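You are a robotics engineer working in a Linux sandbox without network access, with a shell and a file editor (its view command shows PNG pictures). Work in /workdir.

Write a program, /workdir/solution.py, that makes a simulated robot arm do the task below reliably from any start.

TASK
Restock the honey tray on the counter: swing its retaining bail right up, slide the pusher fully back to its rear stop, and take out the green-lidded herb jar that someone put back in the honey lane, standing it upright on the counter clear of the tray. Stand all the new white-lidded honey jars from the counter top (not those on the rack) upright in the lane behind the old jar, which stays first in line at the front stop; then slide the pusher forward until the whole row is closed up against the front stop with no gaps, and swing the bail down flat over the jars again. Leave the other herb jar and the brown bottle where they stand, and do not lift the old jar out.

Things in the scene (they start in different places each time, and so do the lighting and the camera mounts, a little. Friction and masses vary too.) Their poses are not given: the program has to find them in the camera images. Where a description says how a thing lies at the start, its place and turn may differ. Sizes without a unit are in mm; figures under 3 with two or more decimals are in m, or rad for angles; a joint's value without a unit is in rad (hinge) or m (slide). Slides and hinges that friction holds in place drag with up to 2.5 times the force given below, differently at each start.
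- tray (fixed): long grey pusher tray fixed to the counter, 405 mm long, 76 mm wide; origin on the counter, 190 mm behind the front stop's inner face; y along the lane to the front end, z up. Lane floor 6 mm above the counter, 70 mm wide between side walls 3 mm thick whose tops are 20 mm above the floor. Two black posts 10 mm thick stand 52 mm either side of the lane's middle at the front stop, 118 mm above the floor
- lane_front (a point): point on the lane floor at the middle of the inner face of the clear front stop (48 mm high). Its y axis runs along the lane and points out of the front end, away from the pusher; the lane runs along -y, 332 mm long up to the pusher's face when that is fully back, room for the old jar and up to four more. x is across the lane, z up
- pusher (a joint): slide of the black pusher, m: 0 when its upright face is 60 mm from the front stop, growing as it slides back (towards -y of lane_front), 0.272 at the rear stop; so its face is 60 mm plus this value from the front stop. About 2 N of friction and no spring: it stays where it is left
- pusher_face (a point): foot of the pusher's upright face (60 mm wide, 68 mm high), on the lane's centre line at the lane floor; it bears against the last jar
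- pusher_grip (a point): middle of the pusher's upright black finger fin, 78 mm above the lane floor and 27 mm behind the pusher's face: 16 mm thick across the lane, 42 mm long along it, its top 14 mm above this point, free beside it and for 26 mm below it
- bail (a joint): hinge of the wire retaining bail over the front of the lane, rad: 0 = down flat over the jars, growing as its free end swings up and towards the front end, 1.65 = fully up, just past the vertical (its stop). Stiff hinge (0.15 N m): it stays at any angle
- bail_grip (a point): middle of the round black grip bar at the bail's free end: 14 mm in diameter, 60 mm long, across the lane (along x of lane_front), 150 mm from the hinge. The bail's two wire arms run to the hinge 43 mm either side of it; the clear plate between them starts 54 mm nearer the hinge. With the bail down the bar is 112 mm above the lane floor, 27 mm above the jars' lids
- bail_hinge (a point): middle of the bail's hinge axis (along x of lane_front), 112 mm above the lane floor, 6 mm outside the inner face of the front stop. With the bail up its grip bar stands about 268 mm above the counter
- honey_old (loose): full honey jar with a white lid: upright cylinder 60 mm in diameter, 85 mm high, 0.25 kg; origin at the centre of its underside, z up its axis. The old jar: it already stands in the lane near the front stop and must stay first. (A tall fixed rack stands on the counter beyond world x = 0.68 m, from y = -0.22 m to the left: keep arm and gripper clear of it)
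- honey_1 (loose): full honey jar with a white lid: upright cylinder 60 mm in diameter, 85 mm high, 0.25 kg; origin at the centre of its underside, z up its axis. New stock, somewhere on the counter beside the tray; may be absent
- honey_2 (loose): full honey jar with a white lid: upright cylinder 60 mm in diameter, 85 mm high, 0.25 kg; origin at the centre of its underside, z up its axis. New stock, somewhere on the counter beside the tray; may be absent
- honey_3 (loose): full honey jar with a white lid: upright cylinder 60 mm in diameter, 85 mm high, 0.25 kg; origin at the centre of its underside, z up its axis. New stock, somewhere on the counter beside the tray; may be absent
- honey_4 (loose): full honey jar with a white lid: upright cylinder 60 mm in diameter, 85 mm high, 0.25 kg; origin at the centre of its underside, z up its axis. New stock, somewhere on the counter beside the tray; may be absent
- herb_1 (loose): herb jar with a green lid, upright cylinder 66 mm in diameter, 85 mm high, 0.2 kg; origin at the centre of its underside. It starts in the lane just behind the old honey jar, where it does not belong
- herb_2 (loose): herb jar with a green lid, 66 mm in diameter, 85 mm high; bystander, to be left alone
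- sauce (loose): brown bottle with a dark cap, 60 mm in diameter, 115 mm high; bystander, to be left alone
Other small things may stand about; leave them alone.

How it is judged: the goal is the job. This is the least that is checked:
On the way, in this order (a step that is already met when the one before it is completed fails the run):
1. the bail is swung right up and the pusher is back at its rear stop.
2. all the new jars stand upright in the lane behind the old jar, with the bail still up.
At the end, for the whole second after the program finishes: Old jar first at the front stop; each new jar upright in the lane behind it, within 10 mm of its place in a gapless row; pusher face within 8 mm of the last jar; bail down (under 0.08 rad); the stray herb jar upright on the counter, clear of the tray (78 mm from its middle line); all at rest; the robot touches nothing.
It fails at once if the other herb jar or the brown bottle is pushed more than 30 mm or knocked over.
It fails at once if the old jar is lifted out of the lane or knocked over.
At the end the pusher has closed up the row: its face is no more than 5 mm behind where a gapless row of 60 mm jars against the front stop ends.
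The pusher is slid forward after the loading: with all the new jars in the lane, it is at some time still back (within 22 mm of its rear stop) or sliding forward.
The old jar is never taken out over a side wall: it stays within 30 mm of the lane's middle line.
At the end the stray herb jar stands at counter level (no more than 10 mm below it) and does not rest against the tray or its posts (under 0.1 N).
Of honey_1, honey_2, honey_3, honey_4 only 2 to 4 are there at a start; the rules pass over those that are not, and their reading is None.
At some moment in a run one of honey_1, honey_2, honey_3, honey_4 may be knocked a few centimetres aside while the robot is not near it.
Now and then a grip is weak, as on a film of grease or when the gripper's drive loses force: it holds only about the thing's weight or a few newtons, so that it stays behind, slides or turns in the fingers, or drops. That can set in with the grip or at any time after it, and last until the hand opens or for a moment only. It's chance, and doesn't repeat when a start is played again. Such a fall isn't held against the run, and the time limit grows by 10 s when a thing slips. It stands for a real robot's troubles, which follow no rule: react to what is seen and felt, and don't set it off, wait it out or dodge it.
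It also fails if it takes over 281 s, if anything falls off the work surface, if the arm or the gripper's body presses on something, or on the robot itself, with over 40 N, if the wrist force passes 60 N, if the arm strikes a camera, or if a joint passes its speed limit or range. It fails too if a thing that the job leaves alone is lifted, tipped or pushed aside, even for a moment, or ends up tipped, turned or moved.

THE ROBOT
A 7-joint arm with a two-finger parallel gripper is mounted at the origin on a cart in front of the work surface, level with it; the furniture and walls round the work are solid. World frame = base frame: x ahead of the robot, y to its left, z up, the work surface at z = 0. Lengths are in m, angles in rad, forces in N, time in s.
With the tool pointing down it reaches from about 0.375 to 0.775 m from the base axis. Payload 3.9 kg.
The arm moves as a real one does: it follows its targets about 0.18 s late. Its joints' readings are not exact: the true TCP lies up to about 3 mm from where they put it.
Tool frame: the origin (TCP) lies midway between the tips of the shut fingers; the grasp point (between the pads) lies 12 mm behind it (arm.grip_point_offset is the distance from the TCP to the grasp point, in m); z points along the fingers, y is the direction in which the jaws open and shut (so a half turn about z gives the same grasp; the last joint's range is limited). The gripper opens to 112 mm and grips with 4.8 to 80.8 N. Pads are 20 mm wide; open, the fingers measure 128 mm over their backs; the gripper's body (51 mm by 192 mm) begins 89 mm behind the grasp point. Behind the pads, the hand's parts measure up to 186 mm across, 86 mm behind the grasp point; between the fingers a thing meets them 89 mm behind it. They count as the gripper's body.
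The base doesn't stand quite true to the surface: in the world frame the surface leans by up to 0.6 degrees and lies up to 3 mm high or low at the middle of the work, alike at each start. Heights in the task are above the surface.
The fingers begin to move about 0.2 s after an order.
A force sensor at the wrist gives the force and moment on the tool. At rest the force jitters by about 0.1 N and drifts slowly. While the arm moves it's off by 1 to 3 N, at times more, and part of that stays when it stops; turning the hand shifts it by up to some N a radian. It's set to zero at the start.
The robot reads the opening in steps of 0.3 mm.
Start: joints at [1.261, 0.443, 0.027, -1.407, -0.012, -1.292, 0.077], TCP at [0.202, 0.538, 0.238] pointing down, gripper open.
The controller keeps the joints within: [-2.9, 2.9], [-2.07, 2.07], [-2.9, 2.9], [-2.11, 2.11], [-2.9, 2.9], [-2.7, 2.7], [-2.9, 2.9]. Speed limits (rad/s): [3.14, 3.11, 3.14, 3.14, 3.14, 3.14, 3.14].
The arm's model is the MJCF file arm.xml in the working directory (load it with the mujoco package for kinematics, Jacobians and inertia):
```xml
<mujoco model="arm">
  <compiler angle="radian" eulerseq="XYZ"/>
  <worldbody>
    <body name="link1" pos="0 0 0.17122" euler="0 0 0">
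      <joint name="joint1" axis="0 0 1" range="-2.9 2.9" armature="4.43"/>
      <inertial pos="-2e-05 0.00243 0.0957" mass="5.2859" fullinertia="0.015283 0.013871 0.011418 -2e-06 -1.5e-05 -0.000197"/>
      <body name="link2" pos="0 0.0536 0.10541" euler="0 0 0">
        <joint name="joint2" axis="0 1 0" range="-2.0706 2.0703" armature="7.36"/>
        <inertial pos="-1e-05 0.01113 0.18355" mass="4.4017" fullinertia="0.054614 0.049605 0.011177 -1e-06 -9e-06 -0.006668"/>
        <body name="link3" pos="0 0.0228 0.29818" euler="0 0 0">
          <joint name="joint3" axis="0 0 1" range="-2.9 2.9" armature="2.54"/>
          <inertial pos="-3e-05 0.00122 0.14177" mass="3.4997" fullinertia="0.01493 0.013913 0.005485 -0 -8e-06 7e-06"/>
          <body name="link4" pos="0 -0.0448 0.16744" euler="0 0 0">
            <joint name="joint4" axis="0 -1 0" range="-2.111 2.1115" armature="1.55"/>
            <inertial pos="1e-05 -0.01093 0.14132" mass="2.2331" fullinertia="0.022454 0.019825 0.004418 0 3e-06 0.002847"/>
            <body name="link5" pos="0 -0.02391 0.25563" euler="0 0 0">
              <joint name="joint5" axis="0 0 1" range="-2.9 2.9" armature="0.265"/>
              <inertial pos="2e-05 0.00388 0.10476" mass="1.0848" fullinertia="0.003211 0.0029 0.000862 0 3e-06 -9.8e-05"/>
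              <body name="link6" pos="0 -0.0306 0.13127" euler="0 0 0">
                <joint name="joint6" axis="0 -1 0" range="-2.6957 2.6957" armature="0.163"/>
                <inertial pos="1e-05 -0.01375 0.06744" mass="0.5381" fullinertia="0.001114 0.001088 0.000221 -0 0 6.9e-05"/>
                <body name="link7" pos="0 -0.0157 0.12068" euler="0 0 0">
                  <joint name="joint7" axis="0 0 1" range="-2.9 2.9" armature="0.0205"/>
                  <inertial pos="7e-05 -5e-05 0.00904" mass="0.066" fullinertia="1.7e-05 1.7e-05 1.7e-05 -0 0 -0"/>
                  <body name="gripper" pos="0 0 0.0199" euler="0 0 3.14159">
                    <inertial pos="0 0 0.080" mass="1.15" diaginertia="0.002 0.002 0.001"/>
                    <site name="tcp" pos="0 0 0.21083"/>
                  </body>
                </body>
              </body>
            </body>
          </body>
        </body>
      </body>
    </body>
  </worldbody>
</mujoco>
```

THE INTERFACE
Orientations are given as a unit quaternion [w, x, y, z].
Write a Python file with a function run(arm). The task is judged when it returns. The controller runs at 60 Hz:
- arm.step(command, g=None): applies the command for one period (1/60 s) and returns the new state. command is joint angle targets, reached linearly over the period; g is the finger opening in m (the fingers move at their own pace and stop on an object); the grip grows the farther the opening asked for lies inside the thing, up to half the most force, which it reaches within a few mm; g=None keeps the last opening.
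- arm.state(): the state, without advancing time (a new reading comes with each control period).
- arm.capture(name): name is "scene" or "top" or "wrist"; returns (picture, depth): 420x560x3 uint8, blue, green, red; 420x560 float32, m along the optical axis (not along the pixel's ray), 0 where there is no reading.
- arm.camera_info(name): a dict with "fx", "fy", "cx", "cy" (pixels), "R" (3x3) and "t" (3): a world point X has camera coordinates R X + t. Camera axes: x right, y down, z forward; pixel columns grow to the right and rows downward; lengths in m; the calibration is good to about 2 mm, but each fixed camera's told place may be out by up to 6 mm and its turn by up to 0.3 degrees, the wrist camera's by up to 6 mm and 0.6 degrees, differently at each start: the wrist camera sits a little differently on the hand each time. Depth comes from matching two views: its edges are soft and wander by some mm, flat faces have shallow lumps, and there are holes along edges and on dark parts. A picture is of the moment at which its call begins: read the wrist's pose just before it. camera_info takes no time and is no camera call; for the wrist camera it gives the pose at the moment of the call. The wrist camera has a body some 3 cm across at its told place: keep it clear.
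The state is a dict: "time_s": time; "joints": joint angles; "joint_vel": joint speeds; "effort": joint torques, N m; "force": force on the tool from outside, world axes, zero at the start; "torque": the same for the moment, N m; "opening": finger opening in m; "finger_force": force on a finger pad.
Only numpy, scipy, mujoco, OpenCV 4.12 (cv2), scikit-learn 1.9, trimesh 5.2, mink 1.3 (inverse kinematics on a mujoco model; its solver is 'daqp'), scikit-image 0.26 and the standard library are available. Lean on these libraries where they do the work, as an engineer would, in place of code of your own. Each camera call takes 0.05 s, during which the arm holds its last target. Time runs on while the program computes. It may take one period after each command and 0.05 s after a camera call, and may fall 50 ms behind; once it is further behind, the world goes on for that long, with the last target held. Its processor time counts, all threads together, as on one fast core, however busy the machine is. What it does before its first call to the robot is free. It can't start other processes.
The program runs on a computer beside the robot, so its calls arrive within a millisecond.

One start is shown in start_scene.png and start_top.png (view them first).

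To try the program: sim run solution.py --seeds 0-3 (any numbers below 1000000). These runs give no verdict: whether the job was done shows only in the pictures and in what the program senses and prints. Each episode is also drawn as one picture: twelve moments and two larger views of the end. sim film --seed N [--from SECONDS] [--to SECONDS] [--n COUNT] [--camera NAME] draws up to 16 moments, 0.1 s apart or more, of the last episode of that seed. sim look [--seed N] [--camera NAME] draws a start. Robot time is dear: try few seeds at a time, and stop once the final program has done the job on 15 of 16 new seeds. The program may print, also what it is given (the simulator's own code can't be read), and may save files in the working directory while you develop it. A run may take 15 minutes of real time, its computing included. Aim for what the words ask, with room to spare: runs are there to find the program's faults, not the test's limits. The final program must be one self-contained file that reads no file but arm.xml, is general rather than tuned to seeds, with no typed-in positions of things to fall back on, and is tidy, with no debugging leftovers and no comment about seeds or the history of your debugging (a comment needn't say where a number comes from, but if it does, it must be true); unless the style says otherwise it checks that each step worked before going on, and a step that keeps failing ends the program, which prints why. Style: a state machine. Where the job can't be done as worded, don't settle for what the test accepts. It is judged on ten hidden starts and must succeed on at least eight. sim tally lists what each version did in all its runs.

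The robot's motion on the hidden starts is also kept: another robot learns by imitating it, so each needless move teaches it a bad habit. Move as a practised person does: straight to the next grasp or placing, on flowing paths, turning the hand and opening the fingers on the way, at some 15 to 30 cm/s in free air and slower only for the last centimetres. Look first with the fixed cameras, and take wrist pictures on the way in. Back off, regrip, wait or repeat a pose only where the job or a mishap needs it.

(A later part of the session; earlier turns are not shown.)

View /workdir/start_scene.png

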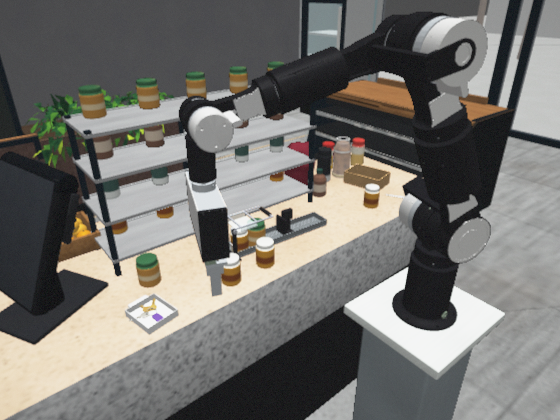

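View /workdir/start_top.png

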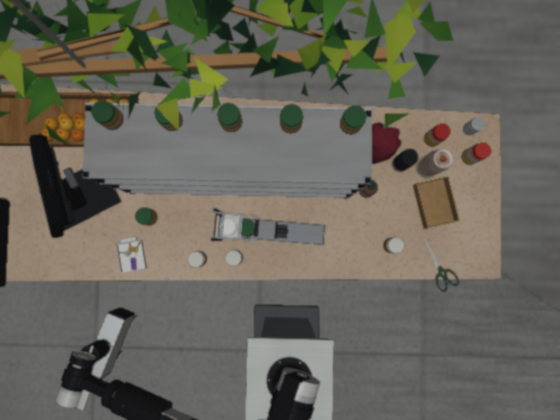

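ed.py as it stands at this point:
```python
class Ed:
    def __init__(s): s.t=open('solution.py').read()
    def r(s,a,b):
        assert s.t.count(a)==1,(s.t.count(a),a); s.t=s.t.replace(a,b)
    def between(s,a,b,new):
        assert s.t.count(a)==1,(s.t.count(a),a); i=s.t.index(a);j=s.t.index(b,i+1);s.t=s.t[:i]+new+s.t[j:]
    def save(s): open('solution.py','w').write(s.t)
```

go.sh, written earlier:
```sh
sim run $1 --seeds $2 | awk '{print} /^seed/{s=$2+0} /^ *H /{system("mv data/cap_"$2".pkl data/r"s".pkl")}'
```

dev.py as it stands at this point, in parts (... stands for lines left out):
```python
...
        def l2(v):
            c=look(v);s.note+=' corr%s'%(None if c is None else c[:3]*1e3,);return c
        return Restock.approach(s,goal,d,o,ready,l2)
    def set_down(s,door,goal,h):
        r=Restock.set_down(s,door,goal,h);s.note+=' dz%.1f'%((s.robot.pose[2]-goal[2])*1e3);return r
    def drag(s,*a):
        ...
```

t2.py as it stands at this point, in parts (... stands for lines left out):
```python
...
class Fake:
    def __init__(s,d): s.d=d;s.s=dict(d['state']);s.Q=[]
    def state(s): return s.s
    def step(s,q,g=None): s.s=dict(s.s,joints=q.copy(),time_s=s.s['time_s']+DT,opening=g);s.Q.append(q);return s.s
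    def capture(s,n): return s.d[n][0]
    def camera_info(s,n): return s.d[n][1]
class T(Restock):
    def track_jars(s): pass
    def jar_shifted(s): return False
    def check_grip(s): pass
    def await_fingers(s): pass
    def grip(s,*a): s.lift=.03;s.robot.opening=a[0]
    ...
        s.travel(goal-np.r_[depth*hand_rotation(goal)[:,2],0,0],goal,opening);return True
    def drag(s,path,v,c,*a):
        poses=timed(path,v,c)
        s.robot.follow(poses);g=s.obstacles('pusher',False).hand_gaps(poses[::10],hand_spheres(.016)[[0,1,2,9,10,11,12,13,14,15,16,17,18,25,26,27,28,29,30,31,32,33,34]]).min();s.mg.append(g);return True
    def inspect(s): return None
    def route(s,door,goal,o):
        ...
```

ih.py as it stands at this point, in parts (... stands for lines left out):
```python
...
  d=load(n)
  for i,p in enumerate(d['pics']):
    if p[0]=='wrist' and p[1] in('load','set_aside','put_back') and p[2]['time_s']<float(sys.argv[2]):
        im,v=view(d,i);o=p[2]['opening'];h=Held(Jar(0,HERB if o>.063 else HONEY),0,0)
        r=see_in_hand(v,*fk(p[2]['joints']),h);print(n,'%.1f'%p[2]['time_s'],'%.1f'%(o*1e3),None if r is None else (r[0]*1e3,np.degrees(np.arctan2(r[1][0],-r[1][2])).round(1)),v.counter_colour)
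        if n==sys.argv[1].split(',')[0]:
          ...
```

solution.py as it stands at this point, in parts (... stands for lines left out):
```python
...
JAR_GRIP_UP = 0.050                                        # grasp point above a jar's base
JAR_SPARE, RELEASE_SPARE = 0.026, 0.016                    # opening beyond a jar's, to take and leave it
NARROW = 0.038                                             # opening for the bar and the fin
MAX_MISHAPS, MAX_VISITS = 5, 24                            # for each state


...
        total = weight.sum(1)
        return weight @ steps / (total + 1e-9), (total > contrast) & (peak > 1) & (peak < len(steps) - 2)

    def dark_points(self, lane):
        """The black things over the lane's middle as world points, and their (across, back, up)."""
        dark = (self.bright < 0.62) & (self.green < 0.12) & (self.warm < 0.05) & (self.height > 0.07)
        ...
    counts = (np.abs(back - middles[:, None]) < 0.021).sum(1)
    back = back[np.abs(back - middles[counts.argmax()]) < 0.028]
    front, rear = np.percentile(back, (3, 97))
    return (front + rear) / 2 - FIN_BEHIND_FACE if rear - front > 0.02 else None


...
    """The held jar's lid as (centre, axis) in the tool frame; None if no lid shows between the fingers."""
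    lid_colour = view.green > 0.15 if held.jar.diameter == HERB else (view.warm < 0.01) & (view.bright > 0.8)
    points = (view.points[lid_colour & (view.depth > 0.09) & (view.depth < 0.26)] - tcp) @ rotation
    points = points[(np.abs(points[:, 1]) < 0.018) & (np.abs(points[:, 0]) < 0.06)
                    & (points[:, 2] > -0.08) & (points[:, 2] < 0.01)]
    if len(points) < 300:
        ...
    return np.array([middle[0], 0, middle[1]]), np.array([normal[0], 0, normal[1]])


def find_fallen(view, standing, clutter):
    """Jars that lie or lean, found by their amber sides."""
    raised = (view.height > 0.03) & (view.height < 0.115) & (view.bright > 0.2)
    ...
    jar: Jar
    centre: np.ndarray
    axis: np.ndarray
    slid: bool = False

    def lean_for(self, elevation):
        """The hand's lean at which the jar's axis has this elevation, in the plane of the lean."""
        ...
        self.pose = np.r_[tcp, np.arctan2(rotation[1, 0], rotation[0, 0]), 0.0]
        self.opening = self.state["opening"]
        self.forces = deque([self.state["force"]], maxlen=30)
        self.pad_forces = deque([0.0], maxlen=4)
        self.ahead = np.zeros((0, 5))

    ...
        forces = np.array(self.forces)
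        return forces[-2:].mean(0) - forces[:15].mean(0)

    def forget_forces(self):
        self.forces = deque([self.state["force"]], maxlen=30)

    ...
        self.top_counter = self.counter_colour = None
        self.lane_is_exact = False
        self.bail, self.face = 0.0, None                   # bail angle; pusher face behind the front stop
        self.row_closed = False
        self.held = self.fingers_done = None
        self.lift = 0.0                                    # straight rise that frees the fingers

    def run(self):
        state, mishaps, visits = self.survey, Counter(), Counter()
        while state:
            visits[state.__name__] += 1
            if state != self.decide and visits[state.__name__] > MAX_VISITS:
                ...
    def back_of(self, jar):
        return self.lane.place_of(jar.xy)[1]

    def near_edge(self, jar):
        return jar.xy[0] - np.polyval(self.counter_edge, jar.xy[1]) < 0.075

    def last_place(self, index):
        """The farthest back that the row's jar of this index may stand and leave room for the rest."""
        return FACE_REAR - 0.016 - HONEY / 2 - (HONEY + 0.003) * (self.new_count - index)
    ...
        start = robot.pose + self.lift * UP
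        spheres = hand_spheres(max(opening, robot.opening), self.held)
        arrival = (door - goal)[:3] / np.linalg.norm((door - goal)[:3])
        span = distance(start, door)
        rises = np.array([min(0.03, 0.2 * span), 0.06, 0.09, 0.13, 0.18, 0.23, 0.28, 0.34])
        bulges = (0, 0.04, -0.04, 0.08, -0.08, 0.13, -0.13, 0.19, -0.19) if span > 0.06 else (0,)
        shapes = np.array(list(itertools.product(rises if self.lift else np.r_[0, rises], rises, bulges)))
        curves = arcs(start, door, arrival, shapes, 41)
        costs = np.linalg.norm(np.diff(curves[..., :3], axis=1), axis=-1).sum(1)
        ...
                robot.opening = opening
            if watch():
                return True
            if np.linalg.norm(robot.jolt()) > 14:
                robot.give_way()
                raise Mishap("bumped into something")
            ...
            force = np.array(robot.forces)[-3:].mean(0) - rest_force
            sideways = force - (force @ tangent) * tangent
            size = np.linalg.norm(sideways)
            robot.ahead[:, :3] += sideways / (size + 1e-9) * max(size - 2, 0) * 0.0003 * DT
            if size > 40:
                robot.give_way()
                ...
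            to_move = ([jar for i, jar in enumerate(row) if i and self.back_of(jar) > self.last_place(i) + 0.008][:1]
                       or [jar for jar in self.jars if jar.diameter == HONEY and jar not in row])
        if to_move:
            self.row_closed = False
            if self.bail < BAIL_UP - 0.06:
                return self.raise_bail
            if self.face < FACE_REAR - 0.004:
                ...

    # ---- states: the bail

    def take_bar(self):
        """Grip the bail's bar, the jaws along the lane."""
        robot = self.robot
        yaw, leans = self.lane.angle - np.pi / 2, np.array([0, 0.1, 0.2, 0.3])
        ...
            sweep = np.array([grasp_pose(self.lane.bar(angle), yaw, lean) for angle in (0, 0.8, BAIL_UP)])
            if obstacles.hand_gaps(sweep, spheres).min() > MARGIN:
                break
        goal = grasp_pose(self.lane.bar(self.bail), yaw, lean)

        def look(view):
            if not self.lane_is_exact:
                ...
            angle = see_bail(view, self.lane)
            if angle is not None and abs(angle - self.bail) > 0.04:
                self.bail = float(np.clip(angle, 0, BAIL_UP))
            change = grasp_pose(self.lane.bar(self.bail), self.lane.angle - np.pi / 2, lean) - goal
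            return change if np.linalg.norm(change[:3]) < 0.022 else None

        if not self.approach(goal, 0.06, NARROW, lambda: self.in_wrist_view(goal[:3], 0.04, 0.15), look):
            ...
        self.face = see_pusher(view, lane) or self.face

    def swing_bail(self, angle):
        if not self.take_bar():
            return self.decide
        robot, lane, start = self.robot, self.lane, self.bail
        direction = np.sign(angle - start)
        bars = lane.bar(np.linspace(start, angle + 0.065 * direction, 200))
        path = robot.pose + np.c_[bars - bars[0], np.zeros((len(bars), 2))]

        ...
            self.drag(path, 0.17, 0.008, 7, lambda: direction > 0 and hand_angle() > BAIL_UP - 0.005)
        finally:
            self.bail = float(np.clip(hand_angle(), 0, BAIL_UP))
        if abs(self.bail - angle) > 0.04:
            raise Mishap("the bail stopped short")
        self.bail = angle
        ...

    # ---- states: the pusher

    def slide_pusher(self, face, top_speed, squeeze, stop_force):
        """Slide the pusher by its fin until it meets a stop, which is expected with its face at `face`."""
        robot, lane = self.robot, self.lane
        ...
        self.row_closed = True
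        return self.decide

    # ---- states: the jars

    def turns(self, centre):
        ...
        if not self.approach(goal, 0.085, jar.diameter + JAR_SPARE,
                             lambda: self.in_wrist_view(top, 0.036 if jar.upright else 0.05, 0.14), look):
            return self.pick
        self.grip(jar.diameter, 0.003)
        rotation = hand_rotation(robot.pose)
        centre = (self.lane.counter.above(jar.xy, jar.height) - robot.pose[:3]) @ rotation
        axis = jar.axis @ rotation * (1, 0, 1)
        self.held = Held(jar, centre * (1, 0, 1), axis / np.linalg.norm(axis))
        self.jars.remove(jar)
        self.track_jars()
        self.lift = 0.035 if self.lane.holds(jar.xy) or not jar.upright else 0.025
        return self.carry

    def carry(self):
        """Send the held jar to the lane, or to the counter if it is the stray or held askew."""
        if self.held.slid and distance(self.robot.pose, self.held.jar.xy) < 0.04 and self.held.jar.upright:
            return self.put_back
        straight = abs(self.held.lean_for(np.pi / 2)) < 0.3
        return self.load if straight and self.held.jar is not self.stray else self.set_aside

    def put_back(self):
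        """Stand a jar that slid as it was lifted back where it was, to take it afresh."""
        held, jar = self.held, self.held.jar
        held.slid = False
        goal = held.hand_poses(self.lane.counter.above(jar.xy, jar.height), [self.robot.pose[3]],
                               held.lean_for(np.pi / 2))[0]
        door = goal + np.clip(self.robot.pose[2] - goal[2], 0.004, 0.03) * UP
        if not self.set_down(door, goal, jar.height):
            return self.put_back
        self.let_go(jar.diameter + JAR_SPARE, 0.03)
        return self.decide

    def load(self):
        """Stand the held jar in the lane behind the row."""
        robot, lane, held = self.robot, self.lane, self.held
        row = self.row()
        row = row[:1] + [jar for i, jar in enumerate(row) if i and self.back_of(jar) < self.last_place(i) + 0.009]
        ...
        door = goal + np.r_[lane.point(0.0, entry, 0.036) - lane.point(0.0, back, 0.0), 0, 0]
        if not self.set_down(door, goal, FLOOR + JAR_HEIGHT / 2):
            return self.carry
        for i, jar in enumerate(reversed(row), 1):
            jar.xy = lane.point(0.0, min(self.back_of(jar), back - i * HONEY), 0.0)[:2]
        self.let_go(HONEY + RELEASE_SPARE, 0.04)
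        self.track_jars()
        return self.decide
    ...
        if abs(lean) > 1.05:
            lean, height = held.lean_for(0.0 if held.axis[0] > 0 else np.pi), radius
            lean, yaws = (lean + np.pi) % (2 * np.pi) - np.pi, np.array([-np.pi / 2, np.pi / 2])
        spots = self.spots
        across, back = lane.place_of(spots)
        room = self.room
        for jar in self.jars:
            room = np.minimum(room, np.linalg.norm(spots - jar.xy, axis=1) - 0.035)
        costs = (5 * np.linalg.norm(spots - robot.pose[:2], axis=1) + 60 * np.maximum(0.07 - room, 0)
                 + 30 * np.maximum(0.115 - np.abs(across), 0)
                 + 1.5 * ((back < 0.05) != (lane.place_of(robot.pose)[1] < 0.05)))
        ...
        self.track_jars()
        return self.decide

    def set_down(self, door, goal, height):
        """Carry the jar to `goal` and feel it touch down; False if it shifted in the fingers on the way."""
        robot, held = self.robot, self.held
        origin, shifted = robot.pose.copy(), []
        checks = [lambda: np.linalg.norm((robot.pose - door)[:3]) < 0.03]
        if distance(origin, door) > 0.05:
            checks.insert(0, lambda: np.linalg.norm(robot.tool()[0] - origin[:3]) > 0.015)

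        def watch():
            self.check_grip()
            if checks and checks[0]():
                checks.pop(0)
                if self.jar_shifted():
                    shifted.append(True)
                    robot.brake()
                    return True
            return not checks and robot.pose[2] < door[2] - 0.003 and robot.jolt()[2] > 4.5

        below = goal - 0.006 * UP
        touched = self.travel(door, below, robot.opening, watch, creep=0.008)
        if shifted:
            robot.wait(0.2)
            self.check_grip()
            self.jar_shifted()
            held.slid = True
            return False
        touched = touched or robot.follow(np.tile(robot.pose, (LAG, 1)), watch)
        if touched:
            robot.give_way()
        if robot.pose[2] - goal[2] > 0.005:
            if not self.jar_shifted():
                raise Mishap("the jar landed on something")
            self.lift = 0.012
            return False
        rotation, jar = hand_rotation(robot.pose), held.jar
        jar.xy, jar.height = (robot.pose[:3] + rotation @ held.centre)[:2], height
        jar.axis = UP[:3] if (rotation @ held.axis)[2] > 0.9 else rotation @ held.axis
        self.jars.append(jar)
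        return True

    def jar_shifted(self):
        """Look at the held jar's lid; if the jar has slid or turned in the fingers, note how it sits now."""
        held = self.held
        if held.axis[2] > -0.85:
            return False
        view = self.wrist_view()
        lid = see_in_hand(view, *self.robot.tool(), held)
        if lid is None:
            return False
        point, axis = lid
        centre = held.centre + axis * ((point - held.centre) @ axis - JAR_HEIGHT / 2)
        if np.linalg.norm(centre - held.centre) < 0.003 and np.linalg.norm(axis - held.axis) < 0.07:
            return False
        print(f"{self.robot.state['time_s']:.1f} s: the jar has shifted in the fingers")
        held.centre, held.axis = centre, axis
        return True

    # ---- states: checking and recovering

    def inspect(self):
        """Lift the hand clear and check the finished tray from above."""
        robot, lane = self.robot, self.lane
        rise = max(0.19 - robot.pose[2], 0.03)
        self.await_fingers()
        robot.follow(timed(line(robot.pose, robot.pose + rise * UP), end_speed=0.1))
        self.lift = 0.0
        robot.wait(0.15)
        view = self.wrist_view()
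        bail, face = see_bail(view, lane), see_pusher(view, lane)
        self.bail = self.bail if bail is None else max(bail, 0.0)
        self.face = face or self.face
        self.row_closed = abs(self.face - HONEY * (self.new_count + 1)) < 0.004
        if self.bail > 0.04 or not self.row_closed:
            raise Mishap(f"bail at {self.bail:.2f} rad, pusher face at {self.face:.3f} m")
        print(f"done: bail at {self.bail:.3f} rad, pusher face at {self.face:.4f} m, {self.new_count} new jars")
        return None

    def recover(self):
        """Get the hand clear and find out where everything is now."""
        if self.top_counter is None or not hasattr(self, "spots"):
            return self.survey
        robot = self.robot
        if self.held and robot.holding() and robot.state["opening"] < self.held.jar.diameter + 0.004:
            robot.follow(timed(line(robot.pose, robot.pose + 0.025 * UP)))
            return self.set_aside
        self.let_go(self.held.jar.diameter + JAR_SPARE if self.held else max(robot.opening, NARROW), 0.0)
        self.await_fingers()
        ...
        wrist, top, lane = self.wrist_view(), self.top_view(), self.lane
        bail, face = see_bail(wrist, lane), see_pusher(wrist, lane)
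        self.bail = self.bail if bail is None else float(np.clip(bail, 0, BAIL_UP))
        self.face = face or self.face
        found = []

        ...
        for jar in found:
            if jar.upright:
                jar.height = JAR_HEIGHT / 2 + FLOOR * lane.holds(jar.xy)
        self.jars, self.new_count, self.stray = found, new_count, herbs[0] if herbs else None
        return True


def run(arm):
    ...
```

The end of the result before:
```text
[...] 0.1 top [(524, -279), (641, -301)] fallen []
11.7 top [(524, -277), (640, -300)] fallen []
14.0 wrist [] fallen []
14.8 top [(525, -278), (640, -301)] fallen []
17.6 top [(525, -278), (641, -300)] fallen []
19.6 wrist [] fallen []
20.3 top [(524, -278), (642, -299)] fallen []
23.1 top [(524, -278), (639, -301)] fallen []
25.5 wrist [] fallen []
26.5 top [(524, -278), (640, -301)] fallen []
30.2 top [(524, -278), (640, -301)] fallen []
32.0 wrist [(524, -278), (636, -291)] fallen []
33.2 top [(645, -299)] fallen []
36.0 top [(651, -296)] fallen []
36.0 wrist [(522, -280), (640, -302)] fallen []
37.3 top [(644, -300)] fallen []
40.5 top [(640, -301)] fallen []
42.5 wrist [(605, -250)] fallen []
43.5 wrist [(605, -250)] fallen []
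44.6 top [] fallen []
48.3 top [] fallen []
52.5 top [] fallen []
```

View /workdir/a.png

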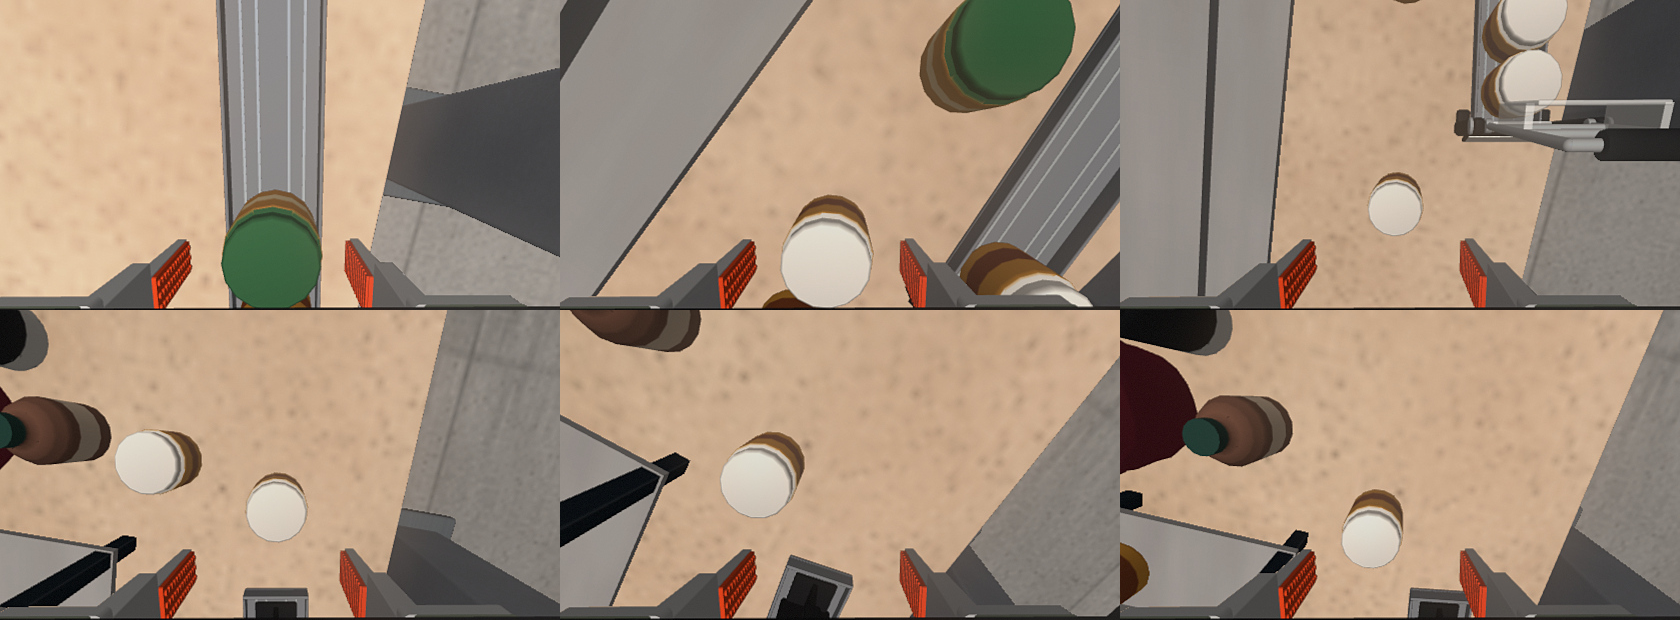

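```bash
cd /workdir; python3 - <<'E'
from ed import Ed
e=Ed()
e.between("    points = points[(np.abs(points[:, 1]) < 0.018)","def find_fallen",'''    points = points[(np.abs(points[:, 1]) < 0.012) & (np.abs(points[:, 0]) < 0.06)
                    & (points[:, 2] > -0.08) & (points[:, 2] < 0.01)][::2, [0, 2]]
    if len(points) < 150:
        return None
    # The lid's top is the line through the most points; its white side lies square to that.
    tilts = np.arctan2(held.axis[0], -held.axis[2]) + np.linspace(-0.8, 0.8, 65)
    levels = points @ np.array([np.sin(tilts), -np.cos(tilts)])
    bins = np.arange(-0.08, 0.11, 0.0005)
    votes = ndimage.uniform_filter1d([np.histogram(level, bins)[0] * 1.0 for level in levels.T], 3)
    tilt, level = np.unravel_index(votes.argmax(), votes.shape)
    top = points[np.abs(levels[:, tilt] - bins[level] - 0.00025) < 0.001]
    spreads, directions = np.linalg.eigh(np.cov(top.T))
    if np.sqrt(spreads[1]) < 0.004:
        return None
    middle, normal = top.mean(0), directions[:, 0] * -np.sign(directions[1, 0])
    return np.array([middle[0], 0, middle[1]]), np.array([normal[0], 0, normal[1]])


''')
e.r("if rear - front > 0.02 else None","if rear - front > 0.03 else None")
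e.r('''    def dark_points(self, lane):''','''    def counter_rise(self, xy):
        """How far the bare counter around a place lies above the assumed plane."""
        points, height = self.points[::3, ::3], self.height[::3, ::3]
        bare = ((np.abs(height) < 0.01) & (self.warm[::3, ::3] > -0.02)
                & (np.linalg.norm(points[..., :2] - xy, axis=-1) < 0.12))
        return float(np.median(height[bare])) if bare.sum() > 100 else 0.0

    def dark_points(self, lane):''')
e.r("    slid: bool = False\n","    grasp: np.ndarray                                      # the hand pose in which it was taken\n    insecure: bool = False\n")
e.r("axis / np.linalg.norm(axis))\n        self.jars.remove(jar)","axis / np.linalg.norm(axis), robot.pose)\n        self.jars.remove(jar)")
e.r("deque([0.0], maxlen=4)","deque([0.0], maxlen=5)")
e.r('''    def forget_forces(self):''','''    def bumped(self):
        forces = np.linalg.norm(self.forces, axis=1)
        return forces[-2:].mean() - forces[:15].mean() > 12

    def forget_forces(self):''')
e.r("            if np.linalg.norm(robot.jolt()) > 14:","            if robot.bumped():")
e.r('''        span = distance(start, door)
''','''        span = distance(start, door)
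        if span < 0.008 and np.abs(door - start)[3:].max() < 0.05:
            return np.vstack([line(robot.pose, door), line(door, goal)])
''')
e.r("* 0.0003 * DT","* 0.00015 * DT")
e.r("        state, mishaps, visits = self.survey, Counter(), Counter()\n","        state, visits, mishaps = self.survey, Counter(), self.mishaps\n")
e.r("        self.row_closed = False\n        self.held =","        self.row_closed = False\n        self.mishaps = Counter()\n        self.held =")
# bail
e.r("    def take_bar(self):\n        \"\"\"Grip the bail's bar, the jaws along the lane.\"\"\"","    def take_bar(self, higher):\n        \"\"\"Grip the bail's bar, the jaws along the lane and the hand leaning away from the rack if need be.\"\"\"")
e.r("        goal = grasp_pose(self.lane.bar(self.bail), yaw, lean)\n","        goal = grasp_pose(self.lane.bar(self.bail), yaw, lean) + higher * UP\n")
e.r("self.lane.angle - np.pi / 2, lean) - goal\n","self.lane.angle - np.pi / 2, lean) + higher * UP - goal\n")
e.r("        if not self.take_bar():\n","        # The bar rolls a little along the pads: towards their tips when raised, away when lowered.\n        if not self.take_bar(-0.002 if angle > self.bail else 0.003):\n")
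e.between("        bars = lane.bar(np.linspace(start","        if abs(self.bail - angle) > 0.04:",'''        bars = lane.bar(np.linspace(start, angle + 0.08 * direction, 200))
        path = robot.pose + np.c_[bars - bars[0], np.zeros((len(bars), 2))]
        bar_from_tcp = bars[0] - robot.pose[:3]

        def arrived():
            """Upright, the bar's place follows from the hand's; lying flat, only its stop tells."""
            bar = robot.tool()[0] + bar_from_tcp
            self.bail = float(np.clip(np.arctan2(bar[2] - lane.counter.z(bar) - HINGE_UP,
                                                 lane.place_of(bar)[1] - HINGE_BACK), 0, BAIL_UP))
            return direction > 0 and self.bail > BAIL_UP - 0.005

        self.drag(path, 0.17, 0.009, 7, arrived)
''')
# pusher
e.between("    def slide_pusher(","    # ---- states: the jars",'''    def slide_pusher(self, face, top_speed, stop_force):
        """Slide the pusher by its fin until it meets a stop, which is expected with its face at `face`.

        False if the pusher turned out to be elsewhere, so that the move must be planned afresh.
        """
        robot, lane = self.robot, self.lane
        yaw = lane.angle if robot.pose[3] > lane.angle - 1.3 else lane.angle - np.pi
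        goal = grasp_pose(lane.fin(self.face), yaw)

        def look(view):
            seen = see_pusher(view, lane)
            if seen is not None and abs(seen - self.face) > 0.004:
                self.face = min(seen, FACE_REAR)
            change = grasp_pose(lane.fin(self.face), yaw) - goal
            return change if np.linalg.norm(change) < 0.015 else None

        fin_top = lane.fin(self.face) + (FIN_TOP - FIN_UP) * UP[:3]
        if not self.approach(goal, 0.055, NARROW, lambda: self.in_wrist_view(fin_top, 0.024, 0.12), look):
            return False
        self.grip(FIN_THICK, stop_force * SQUEEZE_PER_NEWTON)
        direction, beyond = (1 if face == FACE_REAR else -1), 0.016
        end = grasp_pose(lane.fin(face + beyond * direction), yaw)

        def note_place():
            self.face = min(lane.place_of(robot.tool()[0])[1] - FIN_BEHIND_FACE, FACE_REAR)
            return False

        stopped = self.drag(line(robot.pose, end), top_speed, beyond, stop_force, note_place)
        if not stopped or (face - self.face) * direction > 0.004:
            raise Mishap("the pusher stopped short" if stopped else "felt no stop for the pusher")
        self.face = face
        self.let_go(NARROW, 0.03)
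        self.track_jars()
        return True

    def pull_pusher(self):
        self.slide_pusher(FACE_REAR, 0.16, 10 + 3 * self.mishaps["pull_pusher"])
        return self.decide

    def close_row(self):
        row = self.row()
        try:
            self.row_closed = self.slide_pusher(HONEY * len(row), 0.11, 14 + 3 * self.mishaps["close_row"])
        finally:
            self.shove(row, self.face + HONEY / 2)
        return self.decide

    def shove(self, row, back):
        """Note that a jar's place at `back` is taken, which has pushed the row ahead of it along."""
        for i, jar in enumerate(reversed(row), 1):
            jar.xy = self.lane.point(0.0, min(self.back_of(jar), back - i * HONEY), 0.0)[:2]

''')
e.r('''        for i, jar in enumerate(reversed(row), 1):
            jar.xy = lane.point(0.0, min(self.back_of(jar), back - i * HONEY), 0.0)[:2]
        self.let_go''','''        self.shove(row, back)
        self.let_go''')
e.r("MAX_MISHAPS, MAX","SQUEEZE_PER_NEWTON = 0.000026                              # squeeze on the fin for each N of grip\nWEAK_GRIP = 28                                             # pad force below which a jar is not safe\nMAX_MISHAPS, MAX")
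e.r('''        self.grip(jar.diameter, 0.003)
        rotation''','''        return self.close_on(jar)

    def close_on(self, jar):
        robot = self.robot
        self.grip(jar.diameter, 0.003)
        rotation''')
e.between("    def carry(self):","    def load(self):",'''    def carry(self):
        """Send the held jar to the lane; or to the counter if it is the stray, askew or insecure."""
        held = self.held
        if held.insecure and np.abs(self.robot.pose - held.grasp)[[0, 1, 4]].max() < 0.02:
            return self.regrip
        straight = abs(held.lean_for(np.pi / 2)) < 0.3
        return self.load if straight and held.jar is not self.stray and not held.insecure else self.set_aside

    def regrip(self):
        """The grip failed as the jar was lifted: stand it back where it was and take it afresh."""
        robot, held, jar = self.robot, self.held, self.held.jar
        goal = held.hand_poses(self.lane.counter.above(jar.xy, jar.height), held.grasp[3:4], held.grasp[4])[0]
        if robot.pose[2] - goal[2] > 0.002:
            robot.follow(timed(line(robot.pose, goal), 0.1, end_speed=CREEP), lambda: robot.jolt()[2] > 6)
        self.jars.append(jar)
        self.let_go(jar.diameter + RELEASE_SPARE, 0.0)
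        self.await_fingers()
        if robot.follow(timed(line(robot.pose, held.grasp), 0.15), robot.bumped):
            raise Mishap("bumped into something")
        return self.close_on(jar)

''')
e.r("        costs = (5 * np.linalg.norm(","        costs = ((40 if held.insecure else 5) * np.linalg.norm(")
e.r('''        spots = self.spots
        across, back = lane.place_of(spots)
        room = self.room
        for jar in self.jars:
            room = np.minimum(room, np.linalg.norm(spots - jar.xy, axis=1) - 0.035)
''','''        spots, room = self.spots, self.free_room()
        across, back = lane.place_of(spots)
''')
e.r("    def last_place(","""    def free_room(self):
        \"\"\"The radius of free counter around each of `self.spots`.\"\"\"
        gaps = [np.linalg.norm(self.spots - jar.xy, axis=1) - 0.035 for jar in self.jars]
        return np.min([self.room] + gaps, 0)

    def last_place(""")
e.between("    def set_down(","    # ---- states: checking",'''    def set_down(self, door, goal, height):
        """Carry the jar to `goal` and feel it touch down; False if its grip calls for a new plan."""
        robot, held = self.robot, self.held
        origin, goal = robot.pose.copy(), goal.copy()
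        in_lane = self.lane.holds(goal)
        havens = self.spots[(self.free_room() > 0.05) & (np.abs(self.lane.place_of(self.spots)[0]) > 0.095)]
        looks = ["lifted", "arriving"] if self.lift else ["arriving"]
        outcome = []

        def weak():
            """Whether the grip has gone weak at a place where the jar can be put down at once."""
            if held.insecure or max(robot.pad_forces) > WEAK_GRIP:
                return False
            soon = robot.ahead[min(4, len(robot.ahead) - 1)] if len(robot.ahead) else robot.pose
            return (self.lift_began == origin[2] and distance(soon, held.grasp) < 0.012 and distance(origin, goal) > 0.02
                    or in_lane and np.linalg.norm(havens - soon[:2], axis=1).min(initial=1) < 0.015)

        def look():
            """Steer for a small shift of the jar in the fingers; True if it has shifted a lot."""
            before, axis = held.centre, held.axis
            view = self.look_in_hand()
            change = np.r_[hand_rotation(goal) @ (before - held.centre), 0, 0]
            if np.linalg.norm(change) > 0.008 or np.linalg.norm(held.axis - axis) > 0.07:
                return True
            if not looks and not in_lane:
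                change[2] += view.counter_rise(goal[:2])
            if change.any():
                goal[:] += change
                robot.steer(change)
            return False

        def watch():
            self.check_grip()
            due = looks and (np.linalg.norm(robot.tool()[0] - origin[:3]) > 0.015 if looks[0] == "lifted"
                             else np.linalg.norm((robot.pose - door)[:3]) < 0.03 or len(robot.ahead) < 50)
            if weak():
                outcome.append("the grip is weak")
                held.insecure = True
            elif due and looks.pop(0) and look():
                outcome.append("the jar has shifted in the fingers")
                held.insecure |= distance(robot.pose, held.grasp) < 0.02
            return outcome or (not looks and robot.pose[2] < goal[2] + 0.025 and robot.jolt()[2] > 4.5)

        touched = self.travel(door, goal - 0.006 * UP, robot.opening, watch, creep=0.008)
        touched = touched or robot.follow(np.tile(robot.pose, (LAG, 1)), watch)
        if outcome:
            print(f"{robot.state['time_s']:.1f} s: {outcome[0]}")
            robot.brake()
            robot.wait(0.15)
            self.check_grip()
            self.look_in_hand()
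            return False
        robot.give_way()
        before = held.centre
        if robot.pose[2] - goal[2] > 0.005:
            self.look_in_hand()
            if robot.pose[2] - goal[2] - np.linalg.norm(held.centre - before) > 0.005:
                raise Mishap("the jar landed on something")
        rotation, jar = hand_rotation(robot.pose), held.jar
        jar.xy, jar.height = (robot.pose[:3] + rotation @ held.centre)[:2], height
        jar.axis = UP[:3] if (rotation @ held.axis)[2] > 0.9 else rotation @ held.axis
        self.jars.append(jar)
        return True

    def look_in_hand(self):
        """Take a wrist picture, and if the held jar has slid or turned in the fingers, note how it sits."""
        held, view = self.held, self.wrist_view()
        lid = see_in_hand(view, *self.robot.tool(), held) if held.axis[2] < -0.6 else None
        if lid is not None:
            point, axis = lid
            centre = held.centre + axis * ((point - held.centre) @ axis - JAR_HEIGHT / 2)
            if np.linalg.norm(axis - held.axis) > 0.07:
                held.centre, held.axis = centre, axis
            elif np.linalg.norm(centre - held.centre) > 0.0015:
                held.centre = centre
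        return view

''')
e.r("(self.lift_began == origin[2] and distance(soon, held.grasp) < 0.012 and distance(origin, goal) > 0.02\n","(distance(soon, held.grasp) < 0.012 < distance(goal, held.grasp)\n")
e.r("        self.row_closed = abs(self.face - HONEY * (self.new_count + 1)) < 0.004\n","        self.row_closed = self.pusher_is_home()\n")
e.r("    def near_edge(","""    def pusher_is_home(self):
        return len(self.row()) == self.new_count + 1 and -0.012 < self.face - HONEY * len(self.row()) < 0.003

    def near_edge(""")
e.r("herbs[0] if herbs else None\n","herbs[0] if herbs else None\n        self.row_closed = self.pusher_is_home()\n")
e.r("        self.face = face or self.face\n        found = []","        self.face = min(face or see_pusher(top, lane) or self.face, FACE_REAR)\n        found = []")
e.r("        if self.held and robot.holding() and robot.state[\"opening\"] < self.held.jar.diameter + 0.004:\n","        if self.held and robot.holding() and robot.state[\"opening\"] < self.held.jar.diameter + 0.004:\n            self.held.insecure = True\n")
e.save()
s=open('dev.py').read().replace("put_back","regrip");open('dev.py','w').write(s)
s=open('t2.py').read().replace("    def jar_shifted(s): return False\n","    def look_in_hand(s): return type('V',(),dict(counter_rise=lambda *a:0))\n").replace("opening=g)","opening=g,finger_force=40)").replace("s.robot.follow(poses);g=","s.robot.follow(poses);a[1]();g=");open('t2.py','w').write(s)
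s=open('ih.py').read().replace("HONEY),0,0)","HONEY),0,np.array([0,0,-1.]),0)");open('ih.py','w').write(s)
E
python3 ih.py 0,2 50 | cut -c1-75 | sed -n '1,34p'; sh go.sh dev.py 0,9,13,25
```

```text
0 16.1 65.4 (array([  8.8,   0.0, -46.8]), np.float64(0.0)) [ 136.0  160.0 
0 16.6 65.4 (array([  8.8,   0.0, -46.8]), np.float64(0.0)) [ 147.0  172.0 
0 21.6 59.9 (array([  6.0,   0.0, -31.3]), np.float64(-0.3)) [ 138.0  161.0
0 25.8 59.5 (array([  8.4,   0.0, -47.0]), np.float64(-0.7)) [ 139.0  163.0
0 27.2 59.5 (array([  8.3,   0.0, -47.2]), np.float64(-0.2)) [ 136.0  159.0
0 31.7 59.5 (array([  7.7,   0.0, -47.2]), np.float64(-0.1)) [ 138.0  161.0
0 32.7 59.5 (array([  7.3,   0.0, -43.6]), np.float64(0.8)) [ 136.0  159.0 
0 33.1 59.5 (array([  6.8,   0.0, -43.6]), np.float64(-0.0)) [ 132.0  155.0
0 33.2 59.5 (array([  6.8,   0.0, -43.7]), np.float64(-0.1)) [ 132.0  155.0
0 38.6 59.5 (array([  1.9,   0.0, -48.3]), np.float64(-13.9)) [ 122.0  143.
0 39.0 59.5 (array([  1.7,   0.0, -48.2]), np.float64(-13.9)) [ 128.0  150.
0 41.2 59.5 (array([  1.8,   0.0, -48.3]), np.float64(-13.6)) [ 131.0  153.
0 41.9 59.5 (array([  2.0,   0.0, -48.4]), np.float64(-13.6)) [ 126.0  147.
0 42.3 59.5 (array([  1.9,   0.0, -48.3]), np.float64(-14.0)) [ 126.0  147.
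0 42.8 59.5 (array([  1.8,   0.0, -48.3]), np.float64(-14.0)) [ 126.0  147.
0 43.2 59.5 (array([  1.9,   0.0, -48.3]), np.float64(-13.4)) [ 126.0  147.
0 43.7 59.5 (array([  2.1,   0.0, -48.4]), np.float64(-13.4)) [ 126.0  147.
0 44.9 59.5 (array([  1.7,   0.0, -48.3]), np.float64(-13.8)) [ 140.0  163.
0 45.7 59.5 (array([  2.0,   0.0, -48.4]), np.float64(-13.4)) [ 132.0  154.
0 45.8 59.5 (array([  2.5,   0.0, -48.2]), np.float64(-12.0)) [ 132.0  154.
0 45.8 59.5 (array([  2.5,   0.0, -48.2]), np.float64(-12.0)) [ 132.0  154.
0 47.7 59.5 (array([  2.0,   0.0, -48.3]), np.float64(-14.2)) [ 137.0  161.
0 49.3 59.5 (array([  1.9,   0.0, -48.3]), np.float64(-14.1)) [ 127.0  148.
0 49.7 59.5 (array([  2.0,   0.0, -48.4]), np.float64(-13.4)) [ 136.0  159.
2 16.1 65.4 (array([  8.9,   0.0, -46.7]), np.float64(-0.1)) [ 146.0  172.0
2 16.6 65.4 (array([  8.8,   0.0, -46.7]), np.float64(-0.1)) [ 158.0  185.0
2 21.7 59.5 (array([ 13.4,   0.0, -44.4]), np.float64(14.2)) [ 140.0  165.0
2 23.4 59.5 (array([ 13.3,   0.0, -44.4]), np.float64(14.2)) [ 145.0  171.0
2 28.9 59.5 (array([  7.6,   0.0, -46.3]), np.float64(-0.2)) [ 130.0  154.0
2 30.9 59.5 (array([  7.5,   0.0, -46.4]), np.float64(-0.7)) [ 148.0  174.0
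2 35.9 59.5 (array([  7.2,   0.0, -46.6]), np.float64(-0.0)) [ 140.0  165.0
2 37.0 59.5 (array([  7.1,   0.0, -46.7]), np.float64(-0.0)) [ 151.0  178.0
2 41.8 59.5 (array([  9.7,   0.0, -46.7]), np.float64(-0.2)) [ 131.0  154.0
2 43.2 59.5 (array([  9.4,   0.0, -46.7]), np.float64(-0.2)) [ 151.0  177.0
seed 0: ran (58.53 s, 0.57 s of it while the program computed)
  peaks (forces smoothed over 0.04 s; joint_speed as a share of its limit): {'wrist_N': 21.85, 'joint_speed': 0.34}
  printed:
    done: bail at 0.012 rad, pusher face at 0.2987 m, 4 new jars
    raise_bail 0.0-6.3 F16 corr[-2.7  0.6 -2. ] stop1 x1.8 b-17.7 z253.1 | pull_pusher 6.3-12.2 F20 corr[0. 0. 0.] stop1 x1.0 b359.8 z70.8 | pick 12.2-15.2 F13 corr[-0.2  1.8  0.1] | set_aside 15.2-17.8 F22 ff40.4 dz0.8 | pick 17.8-20.8 F22 corr[0.4 0.  3.6] | load 20.8-24.4 F14 ff40.4 dz0.2 | pick 24.4-26.7 F13 corr[-3.2 -0.4 -0.9] | load 26.7-29.8 F15 ff40.4 dz0.7 | pick 29.8-33.0 F14 corr[-0.7 -7.3  4. ] | load 33.0-36.4 F14 ff40.4 dz1.6 | pick 36.4-40.6 F13 corr[-3.3 -0.2 -3.5] | load 40.6-45.0 F15 ff40.4 dz2.0 | close_row 45.0-49.0 F22 corr[0. 0. 0.] stop1 x0.9 b326.1 z71.9 | lower_bail 49.0-55.7 F22 corr[0. 0. 0.] stop1 x1.4 b144.6 z104.1 | inspect 55.7-56.9 F15
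    H 53fc5c
seed 9: ran (55.08 s, 0.49 s of it while the program computed)
  peaks (forces smoothed over 0.04 s; joint_speed as a share of its limit): {'wrist_N': 24.15, 'joint_speed': 0.64}
  printed:
    done: bail at 0.011 rad, pusher face at 0.2378 m, 3 new jars
    raise_bail 0.0-6.5 F26 corr[-3.1 -0.9 -1.7] stop1 x1.0 b-17.7 z254.0 | pull_pusher 6.5-12.3 F15 corr[0. 0. 0.] stop1 x-1.4 b358.2 z72.5 | pick 12.3-14.9 F15 corr[-1.2  0.4  0. ] | set_aside 14.9-18.0 F17 ff40.4 dz1.9 | pick 18.0-20.6 F18 corr[-1.1 -4.2  1.2] | load 20.6-24.6 F13 ff40.4 dz0.2 | pick 24.6-27.8 F11 corr[-4.2  1.5 -1.2] | load 27.8-32.3 F9 ff40.4 dz0.3 | pick 32.3-36.2 F8 corr[-5.7 -1.2 -1.8] | load 36.2-40.8 F12 ff40.4 dz0.8 | close_row 40.8-45.7 F25 corr[0. 0. 0.] stop1 x-1.4 b265.9 z70.4 | lower_bail 45.7-52.3 F19 corr[0. 0. 0.] stop1 x-0.4 b143.5 z103.8 | inspect 52.3-53.5 F15
    H 0f5aa7
seed 13: ran (60.75 s, 0.57 s of it while the program computed)
  peaks (forces smoothed over 0.04 s; joint_speed as a share of its limit): {'wrist_N': 29.37, 'joint_speed': 0.36}
  printed:
    0.0 s, survey: cannot make out the pusher and the stray jar
    done: bail at 0.005 rad, pusher face at 0.2979 m, 4 new jars
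    raise_bail 0.0-6.7 F19 corr[-9.4 -2.7  0.2] stop1 x3.1 b-17.9 z253.9 | pull_pusher 6.7-12.8 F22 corr[0. 0. 0.] stop1 x-0.6 b358.8 z72.2 | pick 12.8-15.9 F13 corr[-2.7 -0.9 -1.2] | set_aside 15.9-18.6 F20 ff40.4 dz-0.2 | pick 18.6-21.5 F20 corr[-2.1 -1.  -0.7] | load 21.5-25.4 F10 ff40.4 dz-0.5 | pick 25.4-28.5 F10 corr[-3.5 -4.6 -0.4] | load 28.5-32.0 F11 ff40.4 dz-0.5 | pick 32.0-35.1 F10 corr[ 0.5 -2.9  0.6] | load 35.1-38.6 F12 ff40.4 dz-0.2 | pick 38.6-42.4 F10 corr[-3.3 -1.9 -2. ] | load 42.4-46.9 F11 ff40.4 dz-0.1 | close_row 46.9-51.6 F31 corr[0. 0. 0.] stop1 x-0.7 b325.8 z71.7 | lower_bail 51.6-57.9 F22 corr[0. 0. 0.] stop1 x1.0 b144.3 z108.8 | inspect 57.9-59.1 F19
    H db9ffa
seed 25: ran (46.72 s, 0.43 s of it while the program computed)
  peaks (forces smoothed over 0.04 s; joint_speed as a share of its limit): {'wrist_N': 34.08, 'joint_speed': 0.3}
  printed:
    done: bail at 0.007 rad, pusher face at 0.1787 m, 2 new jars
    raise_bail 0.0-7.1 F36 corr[9.5 6.5 1.2] stop1 x0.6 b-17.5 z254.5 | pull_pusher 7.1-13.1 F18 corr[0. 0. 0.] stop1 x-1.0 b358.3 z73.1 | pick 13.1-15.6 F19 corr[-1.1 -0.8 -0.5] | set_aside 15.6-18.3 F14 ff40.4 dz-1.1 | pick 18.3-20.8 F14 corr[-3.7 -1.1  0.2] | load 20.8-23.7 F19 ff40.4 dz-0.1 | pick 23.7-27.1 F17 corr[-2.7 -4.2 -2.3] | load 27.1-31.9 F17 ff40.4 dz0.3 | close_row 31.9-37.4 F30 corr[0. 0. 0.] stop1 x-1.1 b206.1 z70.8 | lower_bail 37.4-44.0 F21 corr[0. 0. 0.] stop1 x-0.2 b144.1 z101.8 | inspect 44.0-45.1 F16
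    H dfb989
seed 0 drawn, picture: /workdir/pics/film_45_0.png
seed 9 drawn, picture: /workdir/pics/film_45_9.png
seed 13 drawn, picture: /workdir/pics/film_45_13.png
seed 25 drawn, picture: /workdir/pics/film_45_25.png
4 run
```

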